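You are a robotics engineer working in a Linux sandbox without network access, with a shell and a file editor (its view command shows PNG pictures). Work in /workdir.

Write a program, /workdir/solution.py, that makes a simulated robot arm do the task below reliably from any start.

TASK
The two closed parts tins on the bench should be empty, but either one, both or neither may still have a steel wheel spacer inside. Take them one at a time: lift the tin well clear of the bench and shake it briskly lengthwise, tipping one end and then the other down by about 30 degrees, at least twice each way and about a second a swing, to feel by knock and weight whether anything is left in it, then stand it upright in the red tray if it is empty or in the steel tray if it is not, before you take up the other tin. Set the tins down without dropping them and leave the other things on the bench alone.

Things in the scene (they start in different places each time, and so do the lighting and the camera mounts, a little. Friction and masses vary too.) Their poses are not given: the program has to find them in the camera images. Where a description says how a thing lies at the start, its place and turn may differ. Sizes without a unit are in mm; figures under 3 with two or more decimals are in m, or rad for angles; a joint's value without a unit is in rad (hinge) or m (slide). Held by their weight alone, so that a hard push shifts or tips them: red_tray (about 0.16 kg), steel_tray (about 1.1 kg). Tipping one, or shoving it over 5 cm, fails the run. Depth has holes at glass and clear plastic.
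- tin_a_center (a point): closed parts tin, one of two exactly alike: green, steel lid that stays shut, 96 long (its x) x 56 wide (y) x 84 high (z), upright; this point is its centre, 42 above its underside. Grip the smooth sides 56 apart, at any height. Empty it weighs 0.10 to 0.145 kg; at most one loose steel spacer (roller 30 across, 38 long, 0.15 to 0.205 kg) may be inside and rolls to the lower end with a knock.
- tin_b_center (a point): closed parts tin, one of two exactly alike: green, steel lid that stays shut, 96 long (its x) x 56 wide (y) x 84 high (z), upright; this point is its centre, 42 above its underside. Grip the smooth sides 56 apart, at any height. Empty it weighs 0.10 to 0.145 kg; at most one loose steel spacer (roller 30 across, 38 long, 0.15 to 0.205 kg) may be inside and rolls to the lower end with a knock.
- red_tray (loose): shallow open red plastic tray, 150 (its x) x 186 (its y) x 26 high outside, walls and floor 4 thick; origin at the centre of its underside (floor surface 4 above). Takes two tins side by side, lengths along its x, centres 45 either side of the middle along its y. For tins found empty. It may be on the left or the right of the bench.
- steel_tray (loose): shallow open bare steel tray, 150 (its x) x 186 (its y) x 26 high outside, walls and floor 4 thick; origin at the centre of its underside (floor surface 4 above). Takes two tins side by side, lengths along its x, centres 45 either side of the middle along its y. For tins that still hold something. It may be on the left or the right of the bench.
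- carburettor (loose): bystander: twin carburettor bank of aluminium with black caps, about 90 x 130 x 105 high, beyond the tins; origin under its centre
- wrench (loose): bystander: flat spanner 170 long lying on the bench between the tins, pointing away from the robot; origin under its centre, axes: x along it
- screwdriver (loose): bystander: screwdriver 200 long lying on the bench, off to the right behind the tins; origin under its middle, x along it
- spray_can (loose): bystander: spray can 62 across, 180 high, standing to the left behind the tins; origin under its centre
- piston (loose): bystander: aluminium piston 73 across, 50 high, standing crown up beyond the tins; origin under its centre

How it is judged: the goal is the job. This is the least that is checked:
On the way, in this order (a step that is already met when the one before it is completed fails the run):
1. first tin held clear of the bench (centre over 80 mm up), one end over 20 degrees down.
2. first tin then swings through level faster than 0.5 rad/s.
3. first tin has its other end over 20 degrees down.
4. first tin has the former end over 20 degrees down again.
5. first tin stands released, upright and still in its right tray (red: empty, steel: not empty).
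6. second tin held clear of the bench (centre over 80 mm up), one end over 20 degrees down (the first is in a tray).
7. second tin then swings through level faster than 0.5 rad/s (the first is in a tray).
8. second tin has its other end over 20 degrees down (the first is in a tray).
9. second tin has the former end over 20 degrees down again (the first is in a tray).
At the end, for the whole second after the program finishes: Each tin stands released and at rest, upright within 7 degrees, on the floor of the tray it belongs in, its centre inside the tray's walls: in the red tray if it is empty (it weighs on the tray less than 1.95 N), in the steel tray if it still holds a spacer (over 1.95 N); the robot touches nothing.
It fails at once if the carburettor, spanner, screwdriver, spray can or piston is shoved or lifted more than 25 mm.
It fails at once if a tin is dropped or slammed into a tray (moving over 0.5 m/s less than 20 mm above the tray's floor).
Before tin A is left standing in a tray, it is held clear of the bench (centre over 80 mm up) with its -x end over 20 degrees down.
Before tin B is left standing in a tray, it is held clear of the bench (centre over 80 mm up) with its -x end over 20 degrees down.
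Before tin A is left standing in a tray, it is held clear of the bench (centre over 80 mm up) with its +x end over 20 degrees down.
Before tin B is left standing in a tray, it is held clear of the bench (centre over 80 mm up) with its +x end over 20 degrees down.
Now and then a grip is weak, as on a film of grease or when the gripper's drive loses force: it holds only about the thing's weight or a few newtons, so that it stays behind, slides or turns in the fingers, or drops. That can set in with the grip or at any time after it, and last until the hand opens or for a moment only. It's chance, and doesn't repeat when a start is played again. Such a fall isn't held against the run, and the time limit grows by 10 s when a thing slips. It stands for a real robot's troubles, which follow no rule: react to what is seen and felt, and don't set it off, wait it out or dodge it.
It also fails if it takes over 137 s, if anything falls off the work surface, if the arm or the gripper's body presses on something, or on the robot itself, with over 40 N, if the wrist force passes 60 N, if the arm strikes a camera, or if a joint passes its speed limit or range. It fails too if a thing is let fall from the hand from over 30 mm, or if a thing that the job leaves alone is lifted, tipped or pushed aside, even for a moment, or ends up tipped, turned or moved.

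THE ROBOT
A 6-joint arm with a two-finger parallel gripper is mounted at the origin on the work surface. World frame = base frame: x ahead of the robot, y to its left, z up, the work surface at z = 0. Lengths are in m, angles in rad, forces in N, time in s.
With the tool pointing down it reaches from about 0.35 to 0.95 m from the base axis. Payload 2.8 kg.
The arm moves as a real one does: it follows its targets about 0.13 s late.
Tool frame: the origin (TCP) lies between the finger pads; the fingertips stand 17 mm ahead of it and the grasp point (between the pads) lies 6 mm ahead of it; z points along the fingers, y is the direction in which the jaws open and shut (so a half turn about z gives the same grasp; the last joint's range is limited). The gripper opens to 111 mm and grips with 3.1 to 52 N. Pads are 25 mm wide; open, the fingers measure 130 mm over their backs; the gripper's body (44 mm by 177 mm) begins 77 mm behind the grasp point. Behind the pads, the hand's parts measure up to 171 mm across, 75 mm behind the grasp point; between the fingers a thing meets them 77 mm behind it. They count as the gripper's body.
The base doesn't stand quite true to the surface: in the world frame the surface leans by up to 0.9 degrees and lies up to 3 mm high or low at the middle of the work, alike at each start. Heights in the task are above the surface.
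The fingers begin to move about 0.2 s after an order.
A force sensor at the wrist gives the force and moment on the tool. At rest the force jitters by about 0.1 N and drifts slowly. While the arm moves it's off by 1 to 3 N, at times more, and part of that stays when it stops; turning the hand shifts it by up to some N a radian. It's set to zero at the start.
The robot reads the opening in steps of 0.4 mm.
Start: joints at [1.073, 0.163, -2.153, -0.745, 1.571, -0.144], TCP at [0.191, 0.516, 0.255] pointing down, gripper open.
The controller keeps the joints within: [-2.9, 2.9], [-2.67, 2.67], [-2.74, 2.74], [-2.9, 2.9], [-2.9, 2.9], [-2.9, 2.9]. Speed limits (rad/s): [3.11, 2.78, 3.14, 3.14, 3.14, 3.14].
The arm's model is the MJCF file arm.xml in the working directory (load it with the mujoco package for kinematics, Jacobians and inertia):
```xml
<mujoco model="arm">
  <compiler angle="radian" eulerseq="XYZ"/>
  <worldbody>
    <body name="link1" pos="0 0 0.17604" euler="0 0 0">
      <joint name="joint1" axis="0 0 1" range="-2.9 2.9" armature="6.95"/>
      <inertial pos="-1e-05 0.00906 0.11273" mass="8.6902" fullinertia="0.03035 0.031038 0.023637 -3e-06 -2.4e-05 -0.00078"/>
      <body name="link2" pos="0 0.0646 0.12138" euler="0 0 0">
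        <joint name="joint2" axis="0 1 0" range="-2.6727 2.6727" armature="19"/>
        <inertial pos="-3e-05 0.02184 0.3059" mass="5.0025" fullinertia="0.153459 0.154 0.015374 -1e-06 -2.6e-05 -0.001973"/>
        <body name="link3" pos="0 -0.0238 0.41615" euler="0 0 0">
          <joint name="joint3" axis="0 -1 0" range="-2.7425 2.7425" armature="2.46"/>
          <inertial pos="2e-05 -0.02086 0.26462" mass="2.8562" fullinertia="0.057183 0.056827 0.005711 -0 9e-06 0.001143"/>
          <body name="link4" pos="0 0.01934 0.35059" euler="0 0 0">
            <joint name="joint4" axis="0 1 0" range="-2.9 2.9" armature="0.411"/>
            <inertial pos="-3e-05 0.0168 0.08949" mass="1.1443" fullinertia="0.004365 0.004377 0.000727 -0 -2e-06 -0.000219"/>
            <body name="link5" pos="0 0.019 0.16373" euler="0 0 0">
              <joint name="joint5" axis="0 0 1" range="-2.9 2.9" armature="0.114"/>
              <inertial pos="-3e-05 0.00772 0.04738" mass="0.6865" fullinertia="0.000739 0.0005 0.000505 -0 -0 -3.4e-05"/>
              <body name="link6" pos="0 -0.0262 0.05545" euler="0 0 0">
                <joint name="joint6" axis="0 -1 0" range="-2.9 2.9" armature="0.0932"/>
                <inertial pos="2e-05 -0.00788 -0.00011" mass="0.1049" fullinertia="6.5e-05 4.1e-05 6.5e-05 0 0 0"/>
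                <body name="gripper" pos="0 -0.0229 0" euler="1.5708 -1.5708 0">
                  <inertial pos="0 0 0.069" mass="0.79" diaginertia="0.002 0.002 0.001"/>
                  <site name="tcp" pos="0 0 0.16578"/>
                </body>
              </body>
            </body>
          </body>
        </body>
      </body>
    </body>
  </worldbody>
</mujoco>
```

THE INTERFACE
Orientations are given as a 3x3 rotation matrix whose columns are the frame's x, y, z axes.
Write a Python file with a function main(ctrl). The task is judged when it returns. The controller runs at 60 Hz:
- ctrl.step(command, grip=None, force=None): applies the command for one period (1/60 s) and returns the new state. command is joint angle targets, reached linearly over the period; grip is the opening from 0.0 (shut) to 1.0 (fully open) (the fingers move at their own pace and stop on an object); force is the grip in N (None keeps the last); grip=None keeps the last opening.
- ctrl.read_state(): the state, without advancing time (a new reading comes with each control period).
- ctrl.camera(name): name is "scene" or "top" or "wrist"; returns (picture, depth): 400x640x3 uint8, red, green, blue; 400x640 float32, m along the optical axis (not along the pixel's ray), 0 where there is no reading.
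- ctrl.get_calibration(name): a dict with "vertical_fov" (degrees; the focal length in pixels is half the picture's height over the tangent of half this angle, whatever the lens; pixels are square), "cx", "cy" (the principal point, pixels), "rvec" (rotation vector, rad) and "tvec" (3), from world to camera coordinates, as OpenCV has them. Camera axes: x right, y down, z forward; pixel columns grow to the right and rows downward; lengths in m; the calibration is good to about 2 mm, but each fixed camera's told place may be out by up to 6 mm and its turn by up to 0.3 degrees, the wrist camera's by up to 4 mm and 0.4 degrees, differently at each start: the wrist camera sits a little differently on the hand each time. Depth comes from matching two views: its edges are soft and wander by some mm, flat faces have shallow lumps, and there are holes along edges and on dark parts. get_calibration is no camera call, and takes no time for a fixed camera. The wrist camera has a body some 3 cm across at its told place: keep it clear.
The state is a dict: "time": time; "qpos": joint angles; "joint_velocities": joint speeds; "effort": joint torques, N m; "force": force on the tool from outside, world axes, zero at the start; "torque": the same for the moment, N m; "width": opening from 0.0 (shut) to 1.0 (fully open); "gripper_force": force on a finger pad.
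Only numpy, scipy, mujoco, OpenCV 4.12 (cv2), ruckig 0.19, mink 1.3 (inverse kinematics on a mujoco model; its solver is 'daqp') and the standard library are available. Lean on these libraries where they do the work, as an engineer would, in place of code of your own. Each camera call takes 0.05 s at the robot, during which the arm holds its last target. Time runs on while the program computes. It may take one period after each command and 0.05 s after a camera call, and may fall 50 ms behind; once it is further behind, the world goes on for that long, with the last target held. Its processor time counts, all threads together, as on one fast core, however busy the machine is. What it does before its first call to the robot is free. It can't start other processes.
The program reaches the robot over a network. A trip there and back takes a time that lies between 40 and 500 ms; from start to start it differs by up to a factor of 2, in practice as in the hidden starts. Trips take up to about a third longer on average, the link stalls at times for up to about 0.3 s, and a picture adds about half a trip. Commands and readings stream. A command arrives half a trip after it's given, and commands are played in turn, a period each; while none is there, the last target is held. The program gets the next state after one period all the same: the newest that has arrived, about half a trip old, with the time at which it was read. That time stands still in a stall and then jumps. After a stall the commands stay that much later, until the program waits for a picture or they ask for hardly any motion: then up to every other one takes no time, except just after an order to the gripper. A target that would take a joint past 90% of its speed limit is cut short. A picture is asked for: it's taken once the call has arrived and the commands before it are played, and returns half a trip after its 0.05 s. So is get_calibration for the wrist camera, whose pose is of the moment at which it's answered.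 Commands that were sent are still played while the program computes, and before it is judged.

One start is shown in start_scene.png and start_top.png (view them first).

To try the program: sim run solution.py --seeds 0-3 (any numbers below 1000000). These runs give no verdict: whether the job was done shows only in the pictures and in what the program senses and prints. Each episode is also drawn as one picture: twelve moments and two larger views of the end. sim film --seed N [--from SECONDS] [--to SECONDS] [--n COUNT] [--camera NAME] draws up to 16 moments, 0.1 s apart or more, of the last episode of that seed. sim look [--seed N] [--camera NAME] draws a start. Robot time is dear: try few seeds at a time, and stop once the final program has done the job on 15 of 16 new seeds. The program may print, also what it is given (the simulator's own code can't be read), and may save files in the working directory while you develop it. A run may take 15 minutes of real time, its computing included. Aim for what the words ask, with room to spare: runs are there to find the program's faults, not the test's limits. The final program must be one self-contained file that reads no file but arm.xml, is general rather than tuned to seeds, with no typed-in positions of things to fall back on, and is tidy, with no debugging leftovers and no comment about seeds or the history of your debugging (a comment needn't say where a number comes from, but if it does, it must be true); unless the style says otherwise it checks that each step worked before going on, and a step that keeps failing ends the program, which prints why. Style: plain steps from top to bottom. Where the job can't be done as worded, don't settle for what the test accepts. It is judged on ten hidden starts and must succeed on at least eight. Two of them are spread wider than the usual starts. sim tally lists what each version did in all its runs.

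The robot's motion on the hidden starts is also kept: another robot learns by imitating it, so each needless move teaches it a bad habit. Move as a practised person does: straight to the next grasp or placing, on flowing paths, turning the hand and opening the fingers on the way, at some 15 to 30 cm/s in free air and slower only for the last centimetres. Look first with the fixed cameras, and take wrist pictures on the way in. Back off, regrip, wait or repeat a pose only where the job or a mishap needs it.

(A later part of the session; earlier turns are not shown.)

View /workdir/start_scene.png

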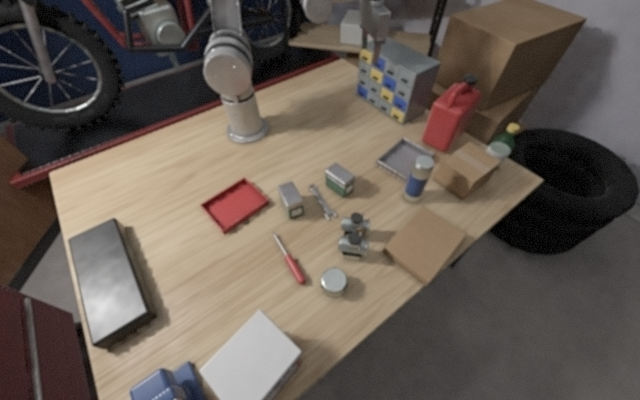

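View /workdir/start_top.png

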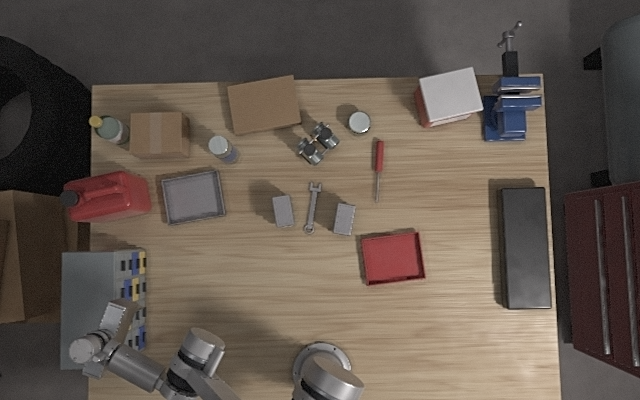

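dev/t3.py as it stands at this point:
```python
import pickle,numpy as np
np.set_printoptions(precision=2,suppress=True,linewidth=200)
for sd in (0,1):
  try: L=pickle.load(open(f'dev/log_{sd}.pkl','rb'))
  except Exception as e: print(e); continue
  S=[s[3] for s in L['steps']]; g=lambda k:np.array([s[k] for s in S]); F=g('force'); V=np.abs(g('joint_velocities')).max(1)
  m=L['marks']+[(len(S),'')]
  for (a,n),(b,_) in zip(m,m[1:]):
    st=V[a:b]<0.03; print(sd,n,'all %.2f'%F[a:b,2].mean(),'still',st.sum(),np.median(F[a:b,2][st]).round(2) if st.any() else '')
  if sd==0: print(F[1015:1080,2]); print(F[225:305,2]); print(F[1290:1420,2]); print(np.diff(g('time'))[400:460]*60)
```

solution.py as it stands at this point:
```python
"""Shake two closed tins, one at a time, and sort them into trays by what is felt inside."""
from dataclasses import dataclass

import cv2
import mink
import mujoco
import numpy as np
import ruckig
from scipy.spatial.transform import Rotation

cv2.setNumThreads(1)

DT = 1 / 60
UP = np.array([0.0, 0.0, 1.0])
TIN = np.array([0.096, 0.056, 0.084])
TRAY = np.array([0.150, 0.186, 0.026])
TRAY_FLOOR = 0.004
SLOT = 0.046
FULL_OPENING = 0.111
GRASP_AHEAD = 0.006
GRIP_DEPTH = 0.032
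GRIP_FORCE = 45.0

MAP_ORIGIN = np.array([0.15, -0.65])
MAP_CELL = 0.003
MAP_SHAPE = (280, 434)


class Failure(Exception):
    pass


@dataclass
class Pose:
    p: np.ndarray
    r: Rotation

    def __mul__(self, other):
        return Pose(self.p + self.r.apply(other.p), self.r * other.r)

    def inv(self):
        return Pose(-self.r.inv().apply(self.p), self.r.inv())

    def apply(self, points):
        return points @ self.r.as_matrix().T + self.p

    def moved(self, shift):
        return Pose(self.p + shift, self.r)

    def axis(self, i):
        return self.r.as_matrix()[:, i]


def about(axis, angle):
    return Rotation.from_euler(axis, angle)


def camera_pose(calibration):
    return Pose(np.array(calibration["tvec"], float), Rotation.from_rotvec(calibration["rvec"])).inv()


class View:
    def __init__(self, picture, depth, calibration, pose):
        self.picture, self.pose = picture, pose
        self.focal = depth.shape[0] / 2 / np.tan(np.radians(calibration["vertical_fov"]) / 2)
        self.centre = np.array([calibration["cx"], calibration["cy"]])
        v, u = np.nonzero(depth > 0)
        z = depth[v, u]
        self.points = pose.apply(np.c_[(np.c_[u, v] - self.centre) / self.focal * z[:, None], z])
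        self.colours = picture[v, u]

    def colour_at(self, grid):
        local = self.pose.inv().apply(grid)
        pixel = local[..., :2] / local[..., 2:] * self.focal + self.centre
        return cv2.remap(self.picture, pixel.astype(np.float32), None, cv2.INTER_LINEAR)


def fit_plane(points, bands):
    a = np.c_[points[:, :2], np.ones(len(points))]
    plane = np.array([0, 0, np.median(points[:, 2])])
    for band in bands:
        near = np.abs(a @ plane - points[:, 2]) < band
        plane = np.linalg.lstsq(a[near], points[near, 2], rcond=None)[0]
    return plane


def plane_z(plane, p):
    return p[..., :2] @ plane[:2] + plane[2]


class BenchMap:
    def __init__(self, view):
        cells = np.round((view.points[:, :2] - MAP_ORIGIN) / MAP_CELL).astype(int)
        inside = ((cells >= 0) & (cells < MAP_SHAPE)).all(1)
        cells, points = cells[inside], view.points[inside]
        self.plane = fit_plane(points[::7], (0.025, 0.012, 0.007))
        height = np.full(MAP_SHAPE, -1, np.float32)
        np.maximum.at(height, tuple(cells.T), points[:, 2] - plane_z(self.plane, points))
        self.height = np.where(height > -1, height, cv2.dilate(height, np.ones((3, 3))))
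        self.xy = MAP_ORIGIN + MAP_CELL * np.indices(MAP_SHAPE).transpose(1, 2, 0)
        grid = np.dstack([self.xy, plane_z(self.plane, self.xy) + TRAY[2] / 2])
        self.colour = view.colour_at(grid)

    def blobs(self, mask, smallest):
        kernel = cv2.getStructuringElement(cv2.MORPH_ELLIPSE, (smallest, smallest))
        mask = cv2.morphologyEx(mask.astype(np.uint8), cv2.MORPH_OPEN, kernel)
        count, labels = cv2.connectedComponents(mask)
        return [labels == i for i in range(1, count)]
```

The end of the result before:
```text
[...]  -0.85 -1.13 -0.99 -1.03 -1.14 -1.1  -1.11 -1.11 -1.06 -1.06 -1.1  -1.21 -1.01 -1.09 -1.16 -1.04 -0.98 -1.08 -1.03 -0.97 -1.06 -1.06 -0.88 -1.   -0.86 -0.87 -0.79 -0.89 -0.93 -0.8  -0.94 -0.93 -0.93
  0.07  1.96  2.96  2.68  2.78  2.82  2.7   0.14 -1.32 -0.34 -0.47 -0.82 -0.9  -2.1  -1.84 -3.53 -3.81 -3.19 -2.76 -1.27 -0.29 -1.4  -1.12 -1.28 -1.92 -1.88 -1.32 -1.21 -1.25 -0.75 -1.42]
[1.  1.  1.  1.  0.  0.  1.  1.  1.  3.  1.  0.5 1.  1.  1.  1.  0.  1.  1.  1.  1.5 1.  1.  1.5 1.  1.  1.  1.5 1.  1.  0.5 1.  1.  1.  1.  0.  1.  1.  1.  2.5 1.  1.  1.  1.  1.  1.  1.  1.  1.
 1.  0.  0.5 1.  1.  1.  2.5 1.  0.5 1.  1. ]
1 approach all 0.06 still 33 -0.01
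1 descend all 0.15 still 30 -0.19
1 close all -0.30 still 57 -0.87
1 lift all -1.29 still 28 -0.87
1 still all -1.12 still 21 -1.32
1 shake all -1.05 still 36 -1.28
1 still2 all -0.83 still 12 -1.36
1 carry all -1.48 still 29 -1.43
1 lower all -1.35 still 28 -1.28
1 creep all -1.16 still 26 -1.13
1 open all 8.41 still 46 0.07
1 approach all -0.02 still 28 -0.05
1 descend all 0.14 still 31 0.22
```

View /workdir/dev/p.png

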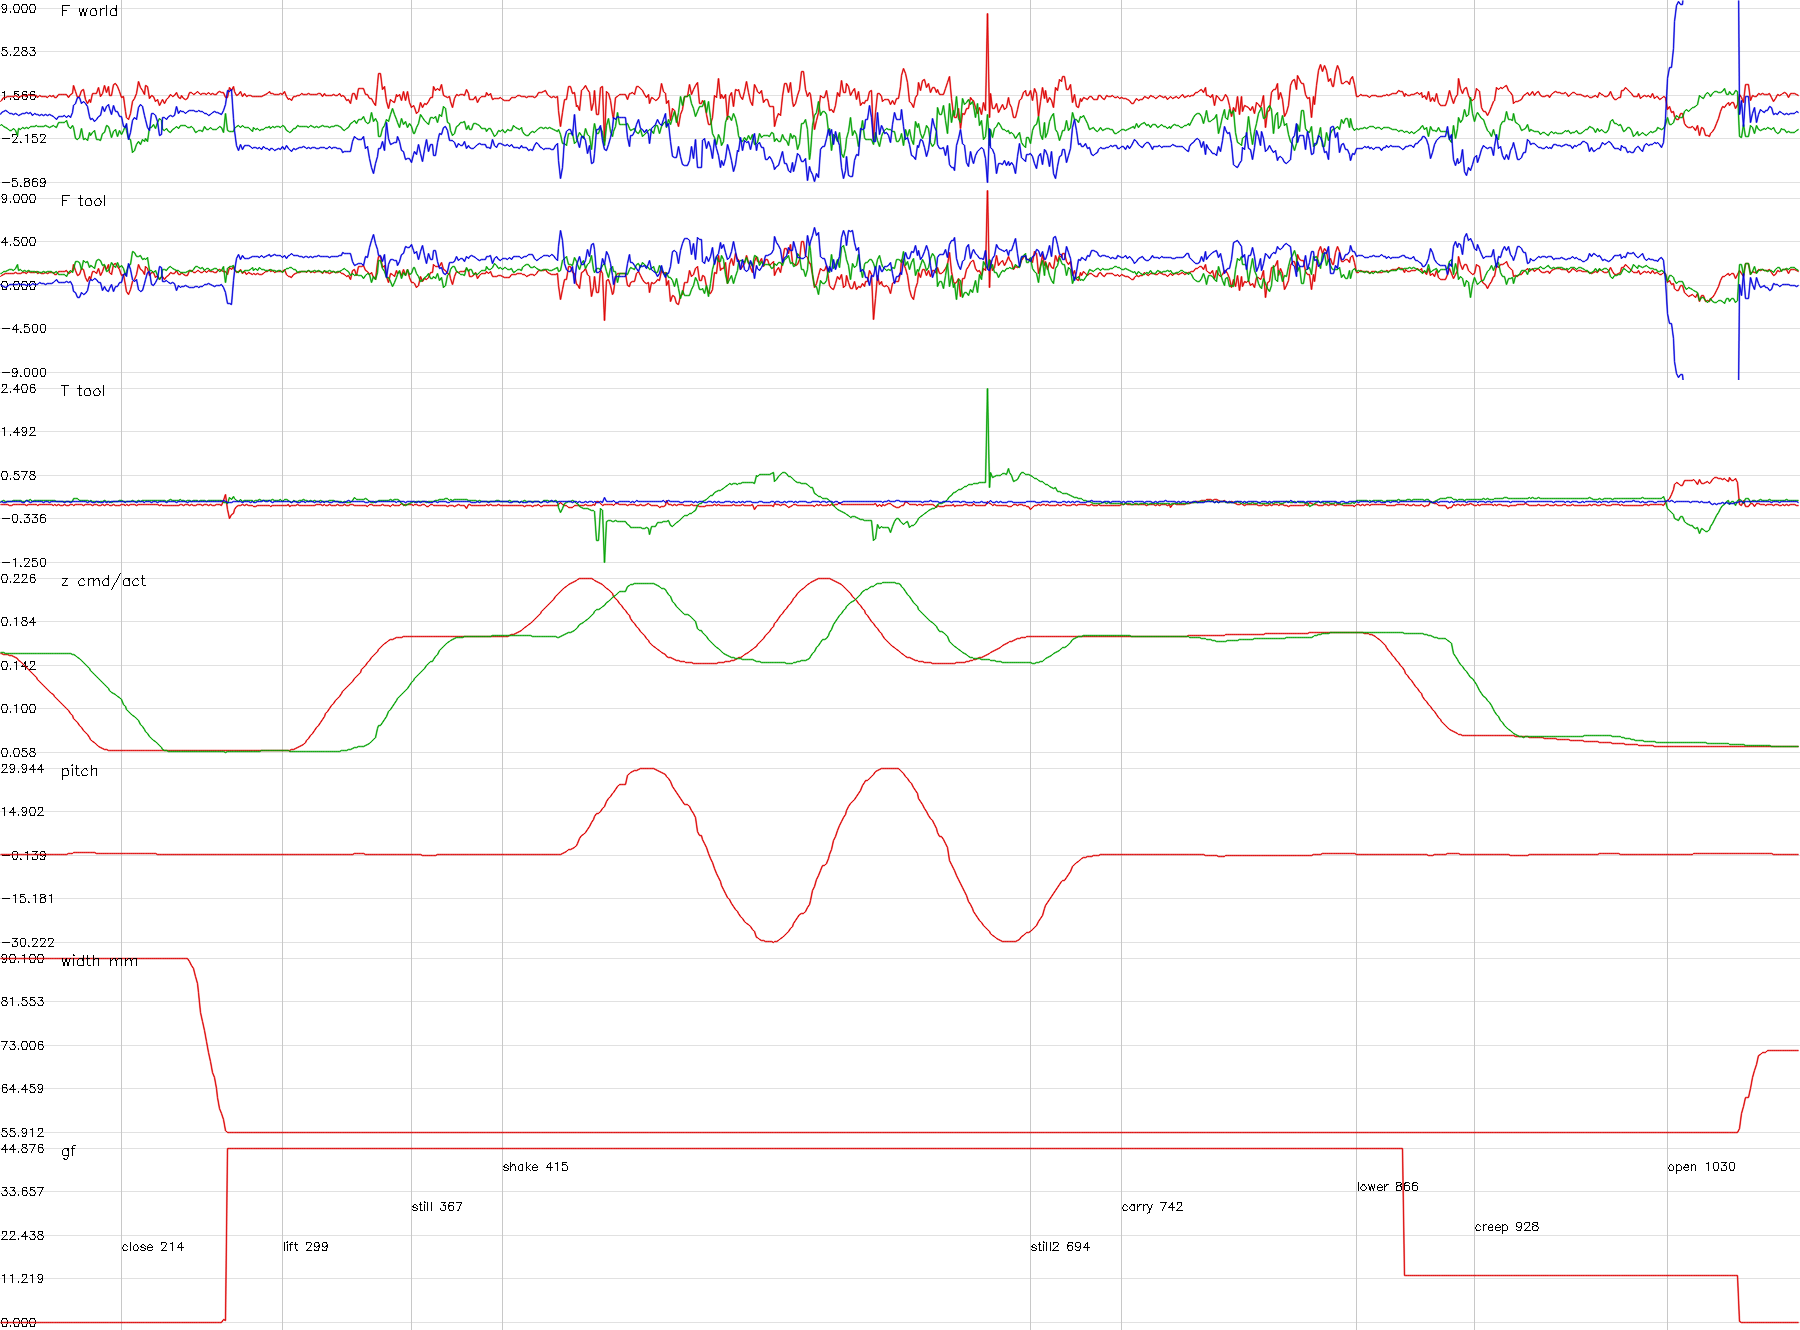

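```bash
cd /workdir; cat > solution.py <<'E'
"""Shake two closed tins, one at a time, and sort them into trays by what is felt inside.

A tin's frame is at its centre, with x along its length and z towards its lid. A tray's frame is
at the centre of its underside. Units are m, rad, N and s.
"""
from dataclasses import dataclass

import cv2
import mink
import mujoco
import numpy as np
import ruckig
from scipy.ndimage import median_filter
from scipy.optimize import least_squares
from scipy.spatial import cKDTree
from scipy.spatial.transform import Rotation

cv2.setNumThreads(1)

DT = 1 / 60
UP = np.array([0.0, 0.0, 1.0])

TIN = np.array([0.096, 0.056, 0.084])
TRAY = np.array([0.150, 0.186, 0.026])
TRAY_WALL = 0.004
SLOT = 0.046                # from the middle of a tray to the centre of a tin in it
FULL_WEIGHT = 1.95          # a tin that is heavier holds a spacer
KNOCK = 0.22                # N m; a spike in the wrist moment this high is a knock

FULL_OPENING = 0.111
GRASP_AHEAD = 0.006         # from the TCP to the grasp point
GRIP_DEPTH = 0.038          # from the lid down to the grasp point
FIRM_GRIP = 48.0
LIGHT_GRIP = 14.0           # for setting down: the tin slides in the fingers before the arm presses hard

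FAST, NEAR, SLOW = 0.28, 0.18, 0.025
HOVER = 0.105               # the hand looks from this far above a grasp or a placing
CARRY = 0.115               # least height of a carried tin's underside
TIP = np.radians(32)
SWING_TIME = 1.05
SWING_PIVOT = np.array([-0.09, 0.0, -0.11])   # in the tool frame; near the wrist, to spare joint 4
WORK_RADII = (0.55, 0.66)   # where the arm has room to tip the hand both ways
ATTEMPTS = 5

MAP_ORIGIN = np.array([0.15, -0.65])
MAP_CELL = 0.003
MAP_SHAPE = (280, 434)


class Failure(Exception):
    """The job cannot go on."""


class Mishap(Exception):
    """A step went wrong; the tin has to be found and gripped again."""


# ---------------------------------------------------------------- geometry

@dataclass
class Pose:
    p: np.ndarray
    r: Rotation

    def __mul__(self, other):
        return Pose(self.p + self.r.apply(other.p), self.r * other.r)

    def inv(self):
        return Pose(-self.r.inv().apply(self.p), self.r.inv())

    def apply(self, points):
        return points @ self.r.as_matrix().T + self.p

    def moved(self, shift):
        return Pose(self.p + shift, self.r)

    def axis(self, i):
        return self.r.as_matrix()[:, i]

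    @property
    def heading(self):
        return np.arctan2(self.axis(0)[1], self.axis(0)[0])


def about(axis, angle):
    return Rotation.from_euler(axis, angle)


def offset(x=0.0, y=0.0, z=0.0, pitch=0.0):
    return Pose(np.array([x, y, z]), about("y", pitch))


def unit(v):
    return v / np.linalg.norm(v, axis=-1, keepdims=True).clip(1e-12)


def fit_plane(points, bands):
    """Coefficients of z = a x + b y + c, refitted to the points within each band in turn."""
    a = np.c_[points[:, :2], np.ones(len(points))]
    plane = np.array([0, 0, np.median(points[:, 2])])
    for band in bands:
        near = np.abs(a @ plane - points[:, 2]) < band
        plane = np.linalg.lstsq(a[near], points[near, 2], rcond=None)[0]
    return plane


def plane_z(plane, p):
    return p[..., :2] @ plane[:2] + plane[2]


def box_distance(points, size):
    """Signed distance from the surface of a box about the origin, along the nearest face's normal."""
    return (np.abs(points) - size / 2).max(axis=-1)


def rectangle(xy):
    """Centre, heading of the long side and (long, short) sides of the least rectangle round the points."""
    centre, sides, degrees = cv2.minAreaRect(np.float32(xy * 1000))
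    heading = np.radians(degrees + 90 * (sides[1] > sides[0]))
    return np.array(centre) / 1000, (heading + np.pi / 2) % np.pi - np.pi / 2, np.sort(sides)[::-1] / 1000


def half_height(tin):
    return np.abs(tin.r.as_matrix()[2]) @ TIN / 2


def facing_out(tin):
    """The same tin, with its x axis towards the end that is further from the robot."""
    return tin if tin.axis(0)[:2] @ tin.p[:2] > 0 else Pose(tin.p, tin.r * about("z", np.pi))


# The hand as seen from the tin that it holds from above.
GRIP = Pose((TIN[2] / 2 - GRIP_DEPTH + GRASP_AHEAD) * UP, about("x", np.pi))


# ---------------------------------------------------------------- seeing

def camera_pose(calibration):
    return Pose(np.array(calibration["tvec"], float), Rotation.from_rotvec(calibration["rvec"])).inv()


def blobs(mask, thinnest):
    kernel = cv2.getStructuringElement(cv2.MORPH_ELLIPSE, (thinnest, thinnest))
    count, labels = cv2.connectedComponents(cv2.morphologyEx(np.uint8(mask), cv2.MORPH_OPEN, kernel))
    return [labels == i for i in range(1, count)]


def greenness(colours):
    logs = np.log(np.float32(colours) + 4)
    return logs[..., 1] - logs[..., 0]


class View:
    """A picture, and a world point for every `stride`-th pixel of it."""

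    def __init__(self, picture, depth, calibration, pose, stride):
        self.picture, self.pose = picture, pose
        self.focal = depth.shape[0] / 2 / np.tan(np.radians(calibration["vertical_fov"]) / 2)
        self.centre = np.array([calibration["cx"], calibration["cy"]])
        v, u = np.indices(depth.shape)[:, ::stride, ::stride]
        z = cv2.medianBlur(depth, 3)[v, u]
        self.valid = z > 0
        self.grid = pose.apply(np.dstack([(np.dstack([u, v]) - self.centre) / self.focal * z[..., None], z]))
        self.colours = picture[v, u]
        self.points = self.grid[self.valid]

    def colour_at(self, grid):
        local = self.pose.inv().apply(grid)
        pixel = local[..., :2] / local[..., 2:] * self.focal + self.centre
        return cv2.remap(self.picture, np.float32(pixel), None, cv2.INTER_LINEAR)


class Bench:
    """The bench as the top camera saw it at the start, and where the tins have got to since."""

    def __init__(self, view):
        cells = np.round((view.points[:, :2] - MAP_ORIGIN) / MAP_CELL).astype(int)
        inside = ((cells >= 0) & (cells < MAP_SHAPE)).all(axis=1)
        cells, points = cells[inside], view.points[inside]
        self.plane = fit_plane(points[::7], (0.025, 0.012, 0.007))
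        self.xy = MAP_ORIGIN + MAP_CELL * np.indices(MAP_SHAPE).transpose(1, 2, 0)
        height = np.full(MAP_SHAPE, -1, np.float32)
        np.maximum.at(height, tuple(cells.T), points[:, 2] - plane_z(self.plane, points))
        height = np.where(height > -1, height, cv2.dilate(height, np.ones((3, 3))))

        def log_colour(above):
            grid = np.dstack([self.xy, plane_z(self.plane, self.xy) + above])
            return np.log(np.float32(view.colour_at(grid)) + 4)

        # Colours are judged against the wood's, which cancels the colour of the light.
        colour = log_colour(TRAY[2] / 2)
        colour -= np.median(colour[np.abs(height) < 0.01][::7], axis=0)
        red = (colour[..., 0] - colour[..., 1] > 0.35) & (height < 0.04)
        grey = (colour[..., 2] - colour[..., 0] > 0.22) & (height < 0.04)
        self.trays = {"red": self.find_tray(red, "red"), "steel": self.find_tray(grey, "steel")}
        self.tins = self.find_tins(height, log_colour(TIN[2]).mean(axis=2))
        self.taken = {name: [] for name in self.trays}

        # Everything but the tins, as (x, y, height) points.
        height = np.where(height > 0.035, height, 0.008 * (red | grey))
        for tin in self.tins:
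            height[self.distance_from(tin, TIN) < 0.018] = 0
        for tray in self.trays.values():
            height[np.abs(self.distance_from(tray, TRAY)) < 0.005] = TRAY[2]
        things = np.dstack([self.xy, height])[::2, ::2]
        self.things = things[things[..., 2] > 0]
        self.other_tin = np.empty((0, 3))

    def distance_from(self, pose, size):
        return box_distance((self.xy - pose.p[:2]) @ pose.r.as_matrix()[:2, :2], size[:2])

    def standing(self, xy, heading, above):
        return Pose(np.r_[xy, plane_z(self.plane, xy) + above], about("z", heading))

    def find_tray(self, mask, name):
        found = []
        for blob in blobs(mask, 9):
            xy, heading, sides = rectangle(self.xy[blob])
            misfit = np.abs(sides - TRAY[[1, 0]]).sum() + 0.1 * (1 - blob.sum() * MAP_CELL ** 2 / sides.prod())
            found.append((misfit, facing_out(self.standing(xy, heading + np.pi / 2, 0))))
        misfit, tray = min(found, key=lambda f: f[0], default=(np.inf, None))
        if misfit > 0.06:
            raise Failure(f"the {name} tray is not to be seen")
        return tray

    def find_tins(self, height, shade):
        """The two things most like a plain lid of the right size and height, the left one first."""
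        found = []
        for blob in blobs(height > 0.06, 5):
            xy, heading, sides = rectangle(self.xy[blob])
            tin = self.standing(xy, heading, TIN[2] / 2)
            if np.abs(sides - TIN[:2]).max() < 0.04:
                lid = self.distance_from(tin, TIN) < -0.012
                misfit = (np.abs(sides - TIN[:2]).sum() + 2 * abs(np.median(height[lid]) - TIN[2])
                          + 0.15 * shade[lid].std())
                found.append((misfit, tin))
        found.sort(key=lambda f: f[0])
        print("DBG", [round(float(f[0]), 3) for f in found])
        if len(found) < 2:
            raise Failure("two tins are not to be seen")
        return sorted((tin for _, tin in found[:2]), key=lambda tin: -tin.p[1])

    def work_on(self, index):
        """Count the tin that is not being worked on among the obstacles."""
        lid = np.mgrid[-0.5:0.5:9j, -0.5:0.5:6j, 0.5:0.5:1j].reshape(3, -1).T * TIN
        self.other_tin = self.tins[1 - index].apply(lid)

    @property
    def obstacles(self):
        return np.vstack([self.things, self.other_tin])

    def highest(self, a, b, radius):
        """Height of the tallest thing within `radius` of the line from a to b, seen from above."""
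        things, line = self.obstacles, (b - a)[:2]
        away = things[:, :2] - a[:2]
        along = (away @ line / max(line @ line, 1e-9)).clip(0, 1)
        return things[np.linalg.norm(away - along[:, None] * line, axis=1) < radius, 2].max(initial=0)

    def free_spot(self, near):
        """A bare place close to `near` where the hand can be tipped."""
        spots = near[:2] + np.mgrid[-0.4:0.4:81j, -0.3:0.3:61j].reshape(2, -1).T
        radii = np.linalg.norm(spots, axis=1)
        spots = spots[(radii >= WORK_RADII[0]) & (radii <= WORK_RADII[1])]
        room = cKDTree(self.obstacles[:, :2]).query(spots)[0].clip(max=0.07)
        return spots[np.argmax(room - 0.3 * np.linalg.norm(spots - near[:2], axis=1))]

    def surface_in(self, view):
        """The plane of the bench top as a wrist picture shows it."""
        points = view.points[::11]
        bare = np.abs(points[:, 2] - plane_z(self.plane, points)) < 0.025
        for tray in self.trays.values():
            bare &= box_distance(tray.inv().apply(points)[:, :2], TRAY[:2]) > 0.02
        if bare.sum() < 100:
            return self.plane
        return fit_plane(points[bare], (0.008, 0.004, 0.002))


def see_tin(view, bench, near, within, tolerance):
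    """The pose of the tin near a place, from whichever of its faces is uppermost; None if there is none."""
    height = view.grid[..., 2] - plane_z(bench.surface_in(view), view.grid)
    smooth = cv2.blur(view.grid, (3, 3))
    normals = unit(np.cross(*(np.roll(smooth, 2, axis) - np.roll(smooth, -2, axis) for axis in (0, 1))))
    raised = view.valid & (height > 0.04) & (height < 0.125)
    best, best_misfit = None, tolerance
    for blob in blobs(raised & (np.abs(normals[..., 2]) > 0.8), 7):
        plane = fit_plane(view.grid[blob], (np.inf, 0.003))
        face = (cv2.dilate(np.uint8(blob), np.ones((11, 11))) > 0) & view.valid
        face &= np.abs(view.grid[..., 2] - plane_z(plane, view.grid)) < 0.003
        face = max(blobs(face, 5), key=np.sum, default=blob)
        normal = unit(np.r_[-plane[:2], 1])
        frame = Pose(view.grid[blob].mean(axis=0), Rotation.align_vectors(normal, UP)[0])
        xy, heading, sides = rectangle(frame.inv().apply(view.grid[face])[:, :2])
        frame = frame * Pose(np.r_[xy, 0], about("z", heading))
        if normal[2] > np.cos(np.radians(3)):
            frame.r = about("z", frame.heading)
        is_other_tin = np.linalg.norm(bench.other_tin.mean(axis=0)[:2] - frame.p[:2]) < 0.035
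        if is_other_tin or np.linalg.norm(frame.p[:2] - near[:2]) > within:
            continue
        for long, short, thick in ((0, 1, 2), (0, 2, 1), (2, 1, 0)):
            rise = np.median(height[blob]) - TIN[thick]
            misfit = np.abs(sides - TIN[[long, short]]).sum() + abs(rise) * (0.3 if rise > 0 else 1)
            if misfit < best_misfit:
                best, best_misfit = tin_under(view, frame, face, (long, short, thick)), misfit
                print("DBG face", sides.round(4), round(rise, 4), thick, round(np.degrees(np.arccos(normal[2])), 1), np.median(greenness(view.colours[face])))
    return best


def tin_under(view, frame, face, order):
    """The tin whose axes `order` lie along the axes of a face's frame, with its lid where the face is not green."""
    axes = np.empty((3, 3))
    axes[:, order] = frame.r.as_matrix()
    green = greenness(view.colours[face])
    if order[2] == 2:
        reverse = np.median(green) > 0.15
    else:
        along = (view.grid[face] - frame.p) @ axes[:, 2]
        reverse = green[along > 0.025].mean() > green[along < -0.025].mean()
    axes[:, 2] *= -1 if reverse else 1
    axes[:, 1] = np.cross(axes[:, 2], axes[:, 0])
    return facing_out(Pose(frame.p - frame.axis(2) * TIN[order[2]] / 2, Rotation.from_matrix(axes)))


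def see_tray(view, bench, name):
    """The tray's pose, refined by fitting its outline to the rim in a wrist picture."""
    tray, surface = bench.trays[name], bench.surface_in(view)
    height = view.grid[..., 2] - plane_z(surface, view.grid)
    beside_tall = cv2.dilate(np.uint8(~view.valid | (height > 0.035)), np.ones((15, 15))) > 0
    rim = view.grid[~beside_tall & (height > 0.013), :2]

    def misses(x):
        return box_distance((rim - x[:2]) @ about("z", x[2]).as_matrix()[:2, :2], TRAY[:2] - TRAY_WALL)

    guess = x = np.r_[tray.p[:2], tray.heading]
    for band in (0.025, 0.008):
        rim = rim[np.abs(misses(x)) < band]
        if len(rim) < 50:
            raise Failure(f"the {name} tray is not where the top camera saw it")
        x = least_squares(lambda x: np.r_[misses(x), (x - guess) * [1, 1, 0.3]], x,
                          loss="soft_l1", f_scale=0.002, x_scale=[1, 1, 10]).x
    print("DBG tray", len(rim), (x - guess).round(4), misses(x).std().round(4))
    return Pose(np.r_[x[:2], plane_z(surface, x)], about("z", x[2]))


def see_slip(view, hand):
    """How the held tin has moved from where it was gripped, as a pose in its own frame."""
    local = (hand * GRIP.inv()).inv().apply(view.grid)
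    between = (view.valid & (np.abs(local[..., 1]) < 0.018) & (np.abs(local[..., 0]) < 0.07)
               & (local[..., 2] > -0.04) & (local[..., 2] < TIN[2] / 2 + 0.018))
    points = local[between][::5]
    if len(points) < 30:
        return None

    def misses(x):
        return np.r_[box_distance(offset(x[0], 0, x[1], x[2]).inv().apply(points), TIN), 5 * x[0]]

    # The green end of the tin shows only when it has turned up towards the camera.
    end_shows = (greenness(view.colours[between]) > 0.15).mean() > 0.15
    fits = [least_squares(misses, [0, 0, pitch], loss="soft_l1", f_scale=0.001, x_scale=[1, 1, 20])
            for pitch in ((-0.6, -0.2) if end_shows else (0.0, 0.5))]
    x = min(fits, key=lambda fit: fit.cost).x
    print("DBG slip", x.round(4), end_shows, len(points))
    return offset(x[0], 0, x[1], x[2])


# ---------------------------------------------------------------- the robot

class Robot:
    """Streams tool poses to the arm, keeps what it reports, and watches over the grip."""

    def __init__(self, ctrl):
        self.model = mujoco.MjModel.from_xml_path("arm.xml")
        self.config = mink.Configuration(self.model)
        self.task = mink.FrameTask("tcp", "site", position_cost=1.0, orientation_cost=0.5)
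        self.limits = [mink.ConfigurationLimit(self.model, min_distance_from_limits=0.02)]
        self.ctrl = ctrl
        self.states = [ctrl.read_state()]
        self.q = self.previous_q = np.array(self.state["qpos"])
        self.target = self.forward(self.q)
        self.lens = ctrl.get_calibration("wrist")
        self.mount = self.target.inv() * camera_pose(self.lens)
        self.order = (None, None)
        self.held_width = None      # while a tin is held: the opening that it keeps
        self.least_force = 0.0      # a pad force under this means that the drive has weakened

    @property
    def state(self):
        return self.states[-1]

    @property
    def width(self):
        return self.state["width"] * FULL_OPENING

    @property
    def hand(self):
        return self.forward(self.state["qpos"])

    def forward(self, q):
        self.config.update(q)
        tcp = self.config.get_transform_frame_to_world("tcp", "site")
        return Pose(tcp.translation(), Rotation.from_matrix(tcp.rotation().as_matrix()))

    def solve(self, pose, q, rounds=2):
        self.config.update(q)
        self.task.set_target(mink.SE3(np.r_[pose.r.as_quat(scalar_first=True), pose.p]))
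        for _ in range(rounds):
            change = mink.solve_ik(self.config, [self.task], 1.0, "daqp", 1e-5, limits=self.limits)
            self.config.integrate_inplace(change, 1.0)
        return self.config.q

    def fingers(self, opening=None, force=None):
        """An order to the gripper, sent with the next step."""
        self.order = (None if opening is None else min(opening / FULL_OPENING, 1.0), force)

    def send(self, q):
        self.previous_q, self.q = self.q, q
        self.states.append(self.ctrl.step(q, *self.order))
        self.order = (None, None)

    def step(self, pose=None):
        self.send(self.q if pose is None else self.solve(pose, self.q))
        self.target = pose or self.target
        if self.held_width and self.width < self.held_width - 0.012:
            self.held_width = None
            self.abandon("the tin has slipped out of the fingers")
        if self.held_width and all(s["gripper_force"] < self.least_force for s in self.states[-3:]):
            self.least_force = 0.0
            self.abandon("the grip has gone weak")

    def abandon(self, why):
        """Brake to a stop and give up the present step."""
        where, speed = self.hand.p, self.q - self.previous_q
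        if np.abs(speed).max() > 1e-4:
            for share in np.linspace(1, 0, 10)[1:]:
                self.send(self.q + share * speed)
        self.target = self.forward(self.q)
        raise Mishap(why, where)

    def wait(self, seconds, until=lambda: False):
        """Hold still for so long, or until the condition is met; says whether it was."""
        for _ in range(round(seconds / DT)):
            self.step()
            if until():
                return True
        return False

    def path(self, *legs):
        """A pose per period along legs of (pose, speed); each leg sets off as the one before slows down."""
        start = last = self.target
        parts, clock = [], 0.0
        for pose, speed in legs:
            shift, turn = pose.p - last.p, (pose.r * last.r.inv()).as_rotvec()
            length = max(np.linalg.norm(shift), 0.3 * np.linalg.norm(turn))
            if length < 1e-4:
                continue
            plan, profile = ruckig.InputParameter(1), ruckig.Trajectory(1)
            plan.target_position = [length]
            plan.max_velocity, plan.max_acceleration, plan.max_jerk = [speed], [0.8], [5.0]
            ruckig.Ruckig(1).calculate(plan, profile)
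            if parts:
                clock -= min(0.42, 0.5 * profile.duration, 0.5 * parts[-1][1].duration)
            parts.append((clock, profile, shift / length, turn / length))
            clock, last = clock + profile.duration, pose
        for t in np.arange(DT, clock + DT, DT):
            p, r = start.p, start.r
            for begin, profile, shift, turn in parts:
                s = profile.at_time(np.clip(t - begin, 0, profile.duration))[0][0]
                p, r = p + s * shift, Rotation.from_rotvec(s * turn) * r
            yield Pose(p, r)

    def move(self, *legs):
        for pose in self.path(*legs):
            self.step(pose)

    def look_from_top(self):
        calibration = self.ctrl.get_calibration("top")
        return View(*self.ctrl.camera("top"), calibration, camera_pose(calibration), 1)

    def look(self):
        self.wait(0.15)
        picture, depth = self.ctrl.camera("wrist")
        self.states.append(self.ctrl.read_state())
        if self.held_width is None:
            # The open fingers are symmetric about the tool, which shows how far the camera sits to one side.
            x, y, z = View(picture, depth, self.lens, self.mount, 4).points.T
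            pad = (np.abs(x) < 0.015) & (np.abs(z + 0.005) < 0.015) & (np.abs(np.abs(y) - self.width / 2) < 0.012)
            left, right = y[pad & (y > 0)], y[pad & (y < 0)]
            if min(len(left), len(right)) > 20:
                print("DBG cam", (np.median(left) + np.median(right)) / 2, np.median(left) - np.median(right) - self.width)
                self.mount = self.mount.moved([0, -(np.median(left) + np.median(right)) / 2, 0])
        return View(picture, depth, self.lens, self.hand * self.mount, 2)


def steady_lift(states):
    """The upward force on the tool, averaged with most trust in the moments when the arm was slow."""
    force = np.array([s["force"][2] for s in states])
    speed = np.array([np.linalg.norm(s["joint_velocities"]) for s in states])
    speed = np.convolve(speed, np.ones(8) / 8)[:len(speed)]
    return np.average(force, weights=1 / (0.1 + speed) ** 2)


# ---------------------------------------------------------------- steps

def travel(robot, bench, goal, below, reach):
    """Go to `goal`, high enough for whatever hangs `below` the TCP, and `reach` round it, to clear the bench."""
    here = robot.target
    level = bench.highest(here.p, goal.p, reach) + below + 0.025
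    legs = []
    if here.p[2] < max(level, min(goal.p[2], 0.14)) - 0.02:
        legs.append((here.moved((max(level, goal.p[2]) - here.p[2]) * UP), FAST))
    if goal.p[2] < level - 0.005:
        legs.append((goal.moved((level - goal.p[2]) * UP), FAST))
    return robot.path(*legs, (goal, FAST))


def go_and_look(robot, bench, hover, opening):
    """Take the empty hand to `hover`, setting the fingers once they are clear of the tins, and look."""
    ordered = False
    for pose in travel(robot, bench, hover, 0.017, 0.08):
        if not ordered and pose.p[2] > 0.115:
            robot.fingers(opening)
            ordered = True
        robot.step(pose)
    return robot.look()


def hover_over(tin):
    """The hand pointing down above a tin, however that lies."""
    length = tin.axis(0) if abs(tin.axis(0)[2]) < 0.7 else tin.axis(2)
    top = tin.p + half_height(tin) * UP
    upright = facing_out(Pose(top - TIN[2] / 2 * UP, about("z", np.arctan2(length[1], length[0]))))
    return (upright * GRIP).moved(HOVER * UP)


def approach(robot, bench, tin):
    """Bring the hand over the tin and find its exact pose."""
    opening = TIN[1] + 0.026 if tin.axis(2)[2] > 0.8 else FULL_OPENING
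    seen = see_tin(go_and_look(robot, bench, hover_over(tin), opening), bench, tin.p, 0.06, 0.022)
    if seen is None:
        raise Mishap("the tin is not where it was expected", tin.p)
    print("DBG tin", seen.p.round(4), (seen.p - tin.p).round(4), round(seen.heading, 2))
    return seen


def grasp(robot, hand, width):
    """Slide the open fingers round the tin and shut them. Returns the force reading of the empty hand."""
    since = max(len(robot.states) - 60, 0)
    lead_in = hand * offset(z=-0.055)
    for pose in robot.path((lead_in, FAST), (hand, NEAR)):
        robot.step(pose)
        if np.linalg.norm(robot.state["force"] - robot.states[since]["force"]) > 15:
            robot.abandon("the fingers have run into something")
    robot.fingers(0.0, FIRM_GRIP)
    robot.wait(2.5, lambda: robot.state["gripper_force"] > FIRM_GRIP / 2 or robot.width < width - 0.012)
    if abs(robot.width - width) > 0.006 or robot.state["gripper_force"] < FIRM_GRIP / 2:
        raise Mishap("the fingers have no firm hold of the tin", hand.p)
    robot.held_width, robot.least_force = width, FIRM_GRIP / 3
    return steady_lift([s for s in robot.states[since:] if s["width"] * FULL_OPENING > width + 0.012])


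def lift(robot, bench, tin):
    """Raise the tin over a bare part of the bench, where it can swing freely."""
    spot = bench.free_spot(tin.p)
    outward = unit(np.r_[spot, 0])
    centre = np.r_[spot, 0]
    swept = bench.highest(centre - 0.07 * outward, centre + 0.02 * outward, 0.06)
    centre[2] = max(CARRY, swept + 0.06, bench.highest(tin.p, centre, 0.065) + 0.02) + TIN[2] / 2
    bearing = np.arctan2(spot[1], spot[0])
    aloft = Pose(centre, about("z", np.clip(tin.heading, bearing - 0.7, bearing + 0.7))) * GRIP
    print("DBG lift", (centre - tin.p).round(3))
    rise = max(0.05, bench.highest(tin.p, centre, 0.065) + 0.03)
    robot.move((robot.target.moved(rise * UP), NEAR), (aloft, FAST))


def shake(robot, empty_hand):
    """Heft the tin, tip each end down twice, and say whether it holds a spacer."""
    since = len(robot.states)
    robot.wait(0.4)
    pivot = robot.target * offset(*SWING_PIVOT)
    hand = pivot.inv() * robot.target
    ends = [0, TIP, -TIP, TIP, -TIP, 0]
    for a, b in zip(ends, ends[1:]):
        periods = round(SWING_TIME * np.sqrt(abs(b - a) / (2 * TIP)) / DT)
        for phase in np.linspace(0, np.pi, periods + 1)[1:]:
            robot.step(pivot * offset(pitch=a + (b - a) * (1 - np.cos(phase)) / 2) * hand)

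    states = list({s["time"]: s for s in robot.states[since:]}.values())
    level = [s for s in states if robot.forward(s["qpos"]).axis(2)[2] < -np.cos(TIP / 2)]
    weight = empty_hand - steady_lift(level)
    moment = np.array([s["torque"] @ pivot.axis(1) for s in states])
    knock = np.abs(moment - median_filter(moment, 7, mode="nearest")).max()
    # A knock can fall between two readings, so it only settles a weight that is near the limit.
    full = weight + (0.35 if knock > KNOCK else -0.15) > FULL_WEIGHT
    print(f"weight {weight:.2f} N, sharpest knock {knock:.2f} N m: {'not empty' if full else 'empty'}")
    return full


def look_at_held_tin(robot):
    view = robot.look()
    slip = see_slip(view, robot.hand)
    if slip is None:
        robot.held_width = None
        raise Mishap("the tin is no longer in the hand", robot.hand.p)
    return view, slip


def let_go(robot, width):
    robot.held_width = None
    robot.fingers(width + 0.015)
    if not robot.wait(2.5, lambda: robot.width > width + 0.008):
        raise Failure("the fingers do not open")


def set_down(robot, hand, above=0.05):
    """Lower the hand to where the tin stands, feel for the support and let go. Says whether it was felt there."""
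    hanging = steady_lift(robot.states[-40:])

    def supported():
        return np.median([s["force"][2] for s in robot.states[-5:]]) > hanging + 2.0

    robot.least_force = 0.0
    robot.fingers(force=LIGHT_GRIP)
    robot.move((hand.moved(above * UP), FAST), (hand.moved(0.008 * UP), NEAR), (hand.moved(-0.001 * UP), SLOW))
    for _ in range(4):
        robot.wait(1.2, lambda: robot.hand.p[2] < hand.p[2] + 0.003 or robot.state["force"][2] > hanging + 8)
        felt = robot.wait(0.4, supported)
        if felt:
            break
        robot.move((robot.target.moved(-0.002 * UP), SLOW))
    early = robot.hand.p[2] > hand.p[2] + 0.005
    print("DBG touch", felt, _, (robot.hand.p - hand.p).round(4), robot.state["force"][2] - hanging)
    let_go(robot, robot.held_width)
    return felt and not early


def place(robot, bench, name):
    """Carry the tin to a free slot of the tray and stand it there. Returns its pose and whether that is certain."""
    tray, here = bench.trays[name], robot.target.p
    if bench.taken[name]:
        side = -np.sign((bench.taken[name][0] - tray.p) @ tray.axis(1))
    else:
        side = 1 if (here - tray.p) @ tray.axis(1) > 0 else -1
    slot = offset(0, side * SLOT, TRAY_WALL + TIN[2] / 2)
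    for pose in travel(robot, bench, (tray * slot * GRIP).moved(HOVER * UP), GRIP.p[2] + TIN[2] / 2, 0.07):
        robot.step(pose)
    view, slip = look_at_held_tin(robot)
    if slip.r.magnitude() > np.radians(6) or abs(slip.p[2]) > 0.006:
        raise Mishap("the tin has shifted in the fingers", robot.hand.p)
    tray = bench.trays[name] = see_tray(view, bench, name)
    tin = tray * slot
    return tin, set_down(robot, (tin * GRIP).moved(-slip.p[2] * UP))


def check_placed(robot, bench, tin, name):
    """Rise from the tin and make sure that it stands on the tray's floor."""
    seen = see_tin(go_and_look(robot, bench, hover_over(tin), TIN[1] + 0.026), bench, tin.p, 0.06, 0.022)
    if (seen is None or seen.axis(2)[2] < np.cos(np.radians(5)) or abs(seen.p[2] - tin.p[2]) > 0.008
            or np.linalg.norm((seen.p - tin.p)[:2]) > 0.02):
        raise Mishap(f"the tin does not stand in its place in the {name} tray", tin.p)
    print("DBG placed", bench.trays[name].inv().apply(seen.p).round(4))


# ---------------------------------------------------------------- after a mishap

def put_back(robot, bench):
    """Stand a tin that sits badly in the fingers on a bare part of the bench. Returns where."""
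    robot.least_force = 0.0
    spot = bench.free_spot(robot.target.p)
    tin = facing_out(bench.standing(spot, robot.target.heading, TIN[2] / 2))
    for pose in travel(robot, bench, (tin * GRIP).moved(CARRY * UP), 0.085, 0.07):
        robot.step(pose)
    view, slip = look_at_held_tin(robot)
    # Tip the hand to level the tin, as far as the arm allows; the bench presses it flat the rest of the way.
    pitch = slip.r.as_rotvec()[1]
    tin.p[2] = plane_z(bench.surface_in(view), spot) + TIN[2] / 2
    hand = tin * offset(pitch=-np.clip(pitch, -0.7, 0.3)) * offset(z=-slip.p[2]) * GRIP
    set_down(robot, hand, 0.07)
    robot.move((robot.target * offset(z=-0.05), NEAR))
    return tin.p


def search(robot, bench, near):
    """Look down from higher up for a tin that was lost near a place."""
    outward = unit(near * [1, 1, 0])
    for shift in (0.0, 0.13, -0.13):
        radius = np.clip(near @ outward + shift, 0.4, 0.8)
        hover = Pose(radius * outward + 0.24 * UP, about("z", np.arctan2(near[1], near[0])) * GRIP.r)
        tin = see_tin(go_and_look(robot, bench, hover, FULL_OPENING), bench, near, 0.35, 0.035)
        if tin is not None:
            return tin
    raise Failure("the tin cannot be found again")


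def recover(robot, bench, near):
    """Get the hand free and find the tin."""
    if robot.held_width:
        try:
            near = put_back(robot, bench)
        except Mishap as mishap:
            why, near = mishap.args
            print(why)
    elif robot.state["gripper_force"] > 1 and robot.width > 0.02:
        let_go(robot, min(robot.width, FULL_OPENING - 0.012))
    return search(robot, bench, near)


def clearance(robot, bench, hand, width):
    """The least room under the fingers, hand, camera and wrist at this pose; negative if it is out of reach."""
    q = robot.q
    for share in np.linspace(0.2, 1, 5):
        turn = Rotation.from_rotvec(share * (hand.r * robot.target.r.inv()).as_rotvec())
        q = robot.solve(Pose(robot.target.p + share * (hand.p - robot.target.p), turn * robot.target.r), q, 3)
    reached = robot.forward(q)
    if np.linalg.norm(reached.p - hand.p) > 0.001 or (reached.r.inv() * hand.r).magnitude() > 0.01:
        return -1.0
    balls = [(robot.config.data.body(name).xpos.copy(), 0.07) for name in ("link4", "link5", "link6")]
    balls += [(hand.apply(robot.mount.p), 0.03)]
    balls += [(hand.apply(np.array([0, y, -0.09])), 0.03) for y in np.linspace(-0.07, 0.07, 5)]
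    fingers = [(hand.apply(np.array([0, side * (width / 2 + 0.012), z])), 0.012)
               for side in (-1, 1) for z in (0.0, -0.025, -0.05)]
    return min([p[2] - r - bench.highest(p, p, r + 0.01) for p, r in balls]
               + [p[2] - r - bench.highest(p, p, r) + 0.015 for p, r in fingers])


def stand_up(robot, bench, tin):
    """Give a fallen tin a quarter turn towards upright, gripping it aslant. Returns its new pose."""
    jaw = 0 if abs(tin.axis(1)[2]) > 0.7 else 1
    rising = [tin.axis(2)] if abs(tin.axis(2)[2]) < 0.7 else [tin.axis(0), -tin.axis(0)]
    spot = bench.free_spot(tin.p)
    options = []
    for new_up in rising:
        old_up = np.cross(tin.axis(jaw), new_up)
        old_up *= np.sign(old_up[2])
        for lean in np.radians([45, 30, 60, 18, 70]):
            back = np.cos(lean) * old_up + np.sin(lean) * new_up
            for y in (tin.axis(jaw), -tin.axis(jaw)):
                take = Pose(tin.p + 0.012 * back, Rotation.from_matrix(np.c_[np.cross(back, y), y, -back]))
                room = clearance(robot, bench, take, TIN[jaw])
                for swivel in (0.0, 0.9, -0.9) if room > 0 else ():
                    turn = about("z", swivel) * Rotation.align_vectors([UP, y * [1, 1, 0]], [new_up, y], [np.inf, 1])[0]
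                    stood = Pose(np.r_[spot, 0.0], turn * tin.r)
                    stood.p[2] = tin.p[2] - half_height(tin) + half_height(stood)
                    leave = stood * tin.inv() * take
                    effort = (take.r * robot.target.r.inv()).magnitude() + abs(swivel)
                    least = min(room, clearance(robot, bench, leave, TIN[jaw]), 0.025)
                    options.append((least, effort, take, leave, stood))
    options = [option for option in options if option[0] > 0]
    if not options:
        raise Failure("the fallen tin lies where the hand cannot stand it up")
    _, _, take, leave, stood = max(options, key=lambda option: option[0] - 0.005 * option[1])
    print("DBG stand", _, take.axis(2).round(2), leave.axis(2).round(2), stood.p)

    robot.fingers(TIN[jaw] + 0.03)
    robot.move(((take * offset(z=-0.085)).moved(0.02 * UP), FAST))
    grasp(robot, take, TIN[jaw])
    rise = max(0.06, bench.highest(tin.p, stood.p, 0.07) + 0.04)
    robot.move((take.moved(rise * UP), NEAR), (leave.moved(rise * UP), FAST))
    set_down(robot, leave, 0.03)
    robot.move((robot.target * offset(z=-0.07), NEAR), ((robot.target * offset(z=-0.07)).moved(0.06 * UP), FAST))
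    return facing_out(stood)


# ---------------------------------------------------------------- the job

def sort_tin(robot, bench, index):
    """Shake one tin and stand it in its tray, starting over after a mishap."""
    bench.work_on(index)
    tin = bench.tins[index]
    for _ in range(ATTEMPTS):
        try:
            tin = approach(robot, bench, tin)
            for _ in range(3):
                if tin.axis(2)[2] < 0.8:
                    tin = approach(robot, bench, stand_up(robot, bench, tin))
            if tin.axis(2)[2] < 0.8:
                raise Failure("the fallen tin will not stay upright")
            empty_hand = grasp(robot, tin * GRIP, TIN[1])
            lift(robot, bench, tin)
            name = "steel" if shake(robot, empty_hand) else "red"
            tin, certain = place(robot, bench, name)
            if not certain or index == len(bench.tins) - 1:
                check_placed(robot, bench, tin, name)
        except Mishap as mishap:
            why, near = mishap.args
            print(why, "DBG", robot.state["time"])
            tin = recover(robot, bench, near)
        else:
            bench.tins[index] = tin
            bench.taken[name].append(tin.p)
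            print(f"tin {index + 1} stands in the {name} tray")
            return
    raise Failure(f"tin {index + 1} went wrong {ATTEMPTS} times")


def main(ctrl):
    robot = Robot(ctrl)
    try:
        bench = Bench(robot.look_from_top())
        for index in range(len(bench.tins)):
            sort_tin(robot, bench, index)
    except Failure as failure:
        print(f"stopped: {failure}")
E
cat > dev/t4.py <<'E'
import sys; sys.path.insert(0,'.')
from solution import *
import pickle,time
class C:
    def __init__(s,L): s.L=L; s.st=L['steps'][0][3]; s.k=0
    def read_state(s): return s.st
    def get_calibration(s,n): return s.L['cal'][n]
    def step(s,*a): return s.st
    def camera(s,n): p=s.L['pics'][s.k]; s.st=p[2]; return p[1]
for sd in sys.argv[1:]:
    L=pickle.load(open(f'dev/log_{sd}.pkl','rb')); c=C(L); r=Robot(c); t=time.time(); b=Bench(r.look_from_top()); print('t',time.time()-t)
    for k in range(1,len(L['pics'])):
        c.k=k; held=L['pics'][k][2]['gripper_force']>5; r.held_width=None; b.work_on(0 if k<3 else 1)
        if held: r.wait=lambda *a:0; r.held_width=.056
        t=time.time(); v=r.look()
        if held: see_slip(v,r.hand); see_tray(v,b,'steel')
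        else:
            x=see_tin(v,b,r.hand.p,.06,.022); print(x and (x.p.round(4),x.r.as_matrix().round(2).tolist()))
        print('  t',round(time.time()-t,3))
E
python dev/t4.py 0 1
```

```text
DBG [0.014, 0.023, 0.118, 0.263, 0.911]
t 0.12411737442016602
DBG cam 0.001754251340630817 0.00035599868581058514
DBG face [0.0953 0.0549] 0.0009 2 0.6 -0.008889198
(array([0.5095, 0.1314, 0.0431]), [[0.98, -0.21, 0.0], [0.21, 0.98, 0.0], [0.0, 0.0, 1.0]])
  t 0.016
DBG slip [ 0.0001 -0.0052  0.0043] False 1285
DBG tray 1163 [-0.0056 -0.0002  0.021 ] 0.002
  t 0.022
DBG cam 7.769384414698516e-05 0.00044450685921640365
DBG face [0.0956 0.0555] 0.0009 2 0.6 -0.009216785
(array([ 0.462 , -0.0831,  0.0454]), [[0.95, -0.31, 0.0], [0.31, 0.95, 0.0], [0.0, 0.0, 1.0]])
  t 0.013
DBG slip [-0.0004 -0.0055  0.0057] False 1272
DBG tray 508 [-0.0065 -0.0006  0.0186] 0.0016
  t 0.022
DBG cam 4.065854053405399e-06 0.000788263153707891
DBG face [0.0939 0.0834] 0.004 1 0.3 0.23841095
(array([ 0.5055, -0.3289,  0.0385]), [[0.99, 0.0, -0.1], [0.1, -0.0, 0.99], [-0.0, -1.0, -0.0]])
  t 0.015
DBG [0.013, 0.021, 0.067, 0.077, 0.241, 0.892]
t 0.10185456275939941
DBG cam -0.001900755772512034 0.0002487750629068114
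DBG face [0.0945 0.0538] 0.0005 2 0.7 0.0
(array([0.5865, 0.1193, 0.0434]), [[1.0, 0.01, 0.0], [-0.01, 1.0, -0.0], [-0.0, 0.0, 1.0]])
  t 0.013
DBG slip [ 0.0003 -0.0063  0.0048] False 1245
DBG tray 1116 [ 0.0051 -0.0069  0.0109] 0.002
  t 0.023
DBG cam 2.655268294278479e-05 0.00021043661011516113
DBG face [0.0953 0.0564] 0.0006 2 0.7 0.0
(array([ 0.602 , -0.0966,  0.0472]), [[0.94, 0.35, 0.0], [-0.35, 0.94, -0.0], [-0.0, 0.0, 1.0]])
  t 0.013
```

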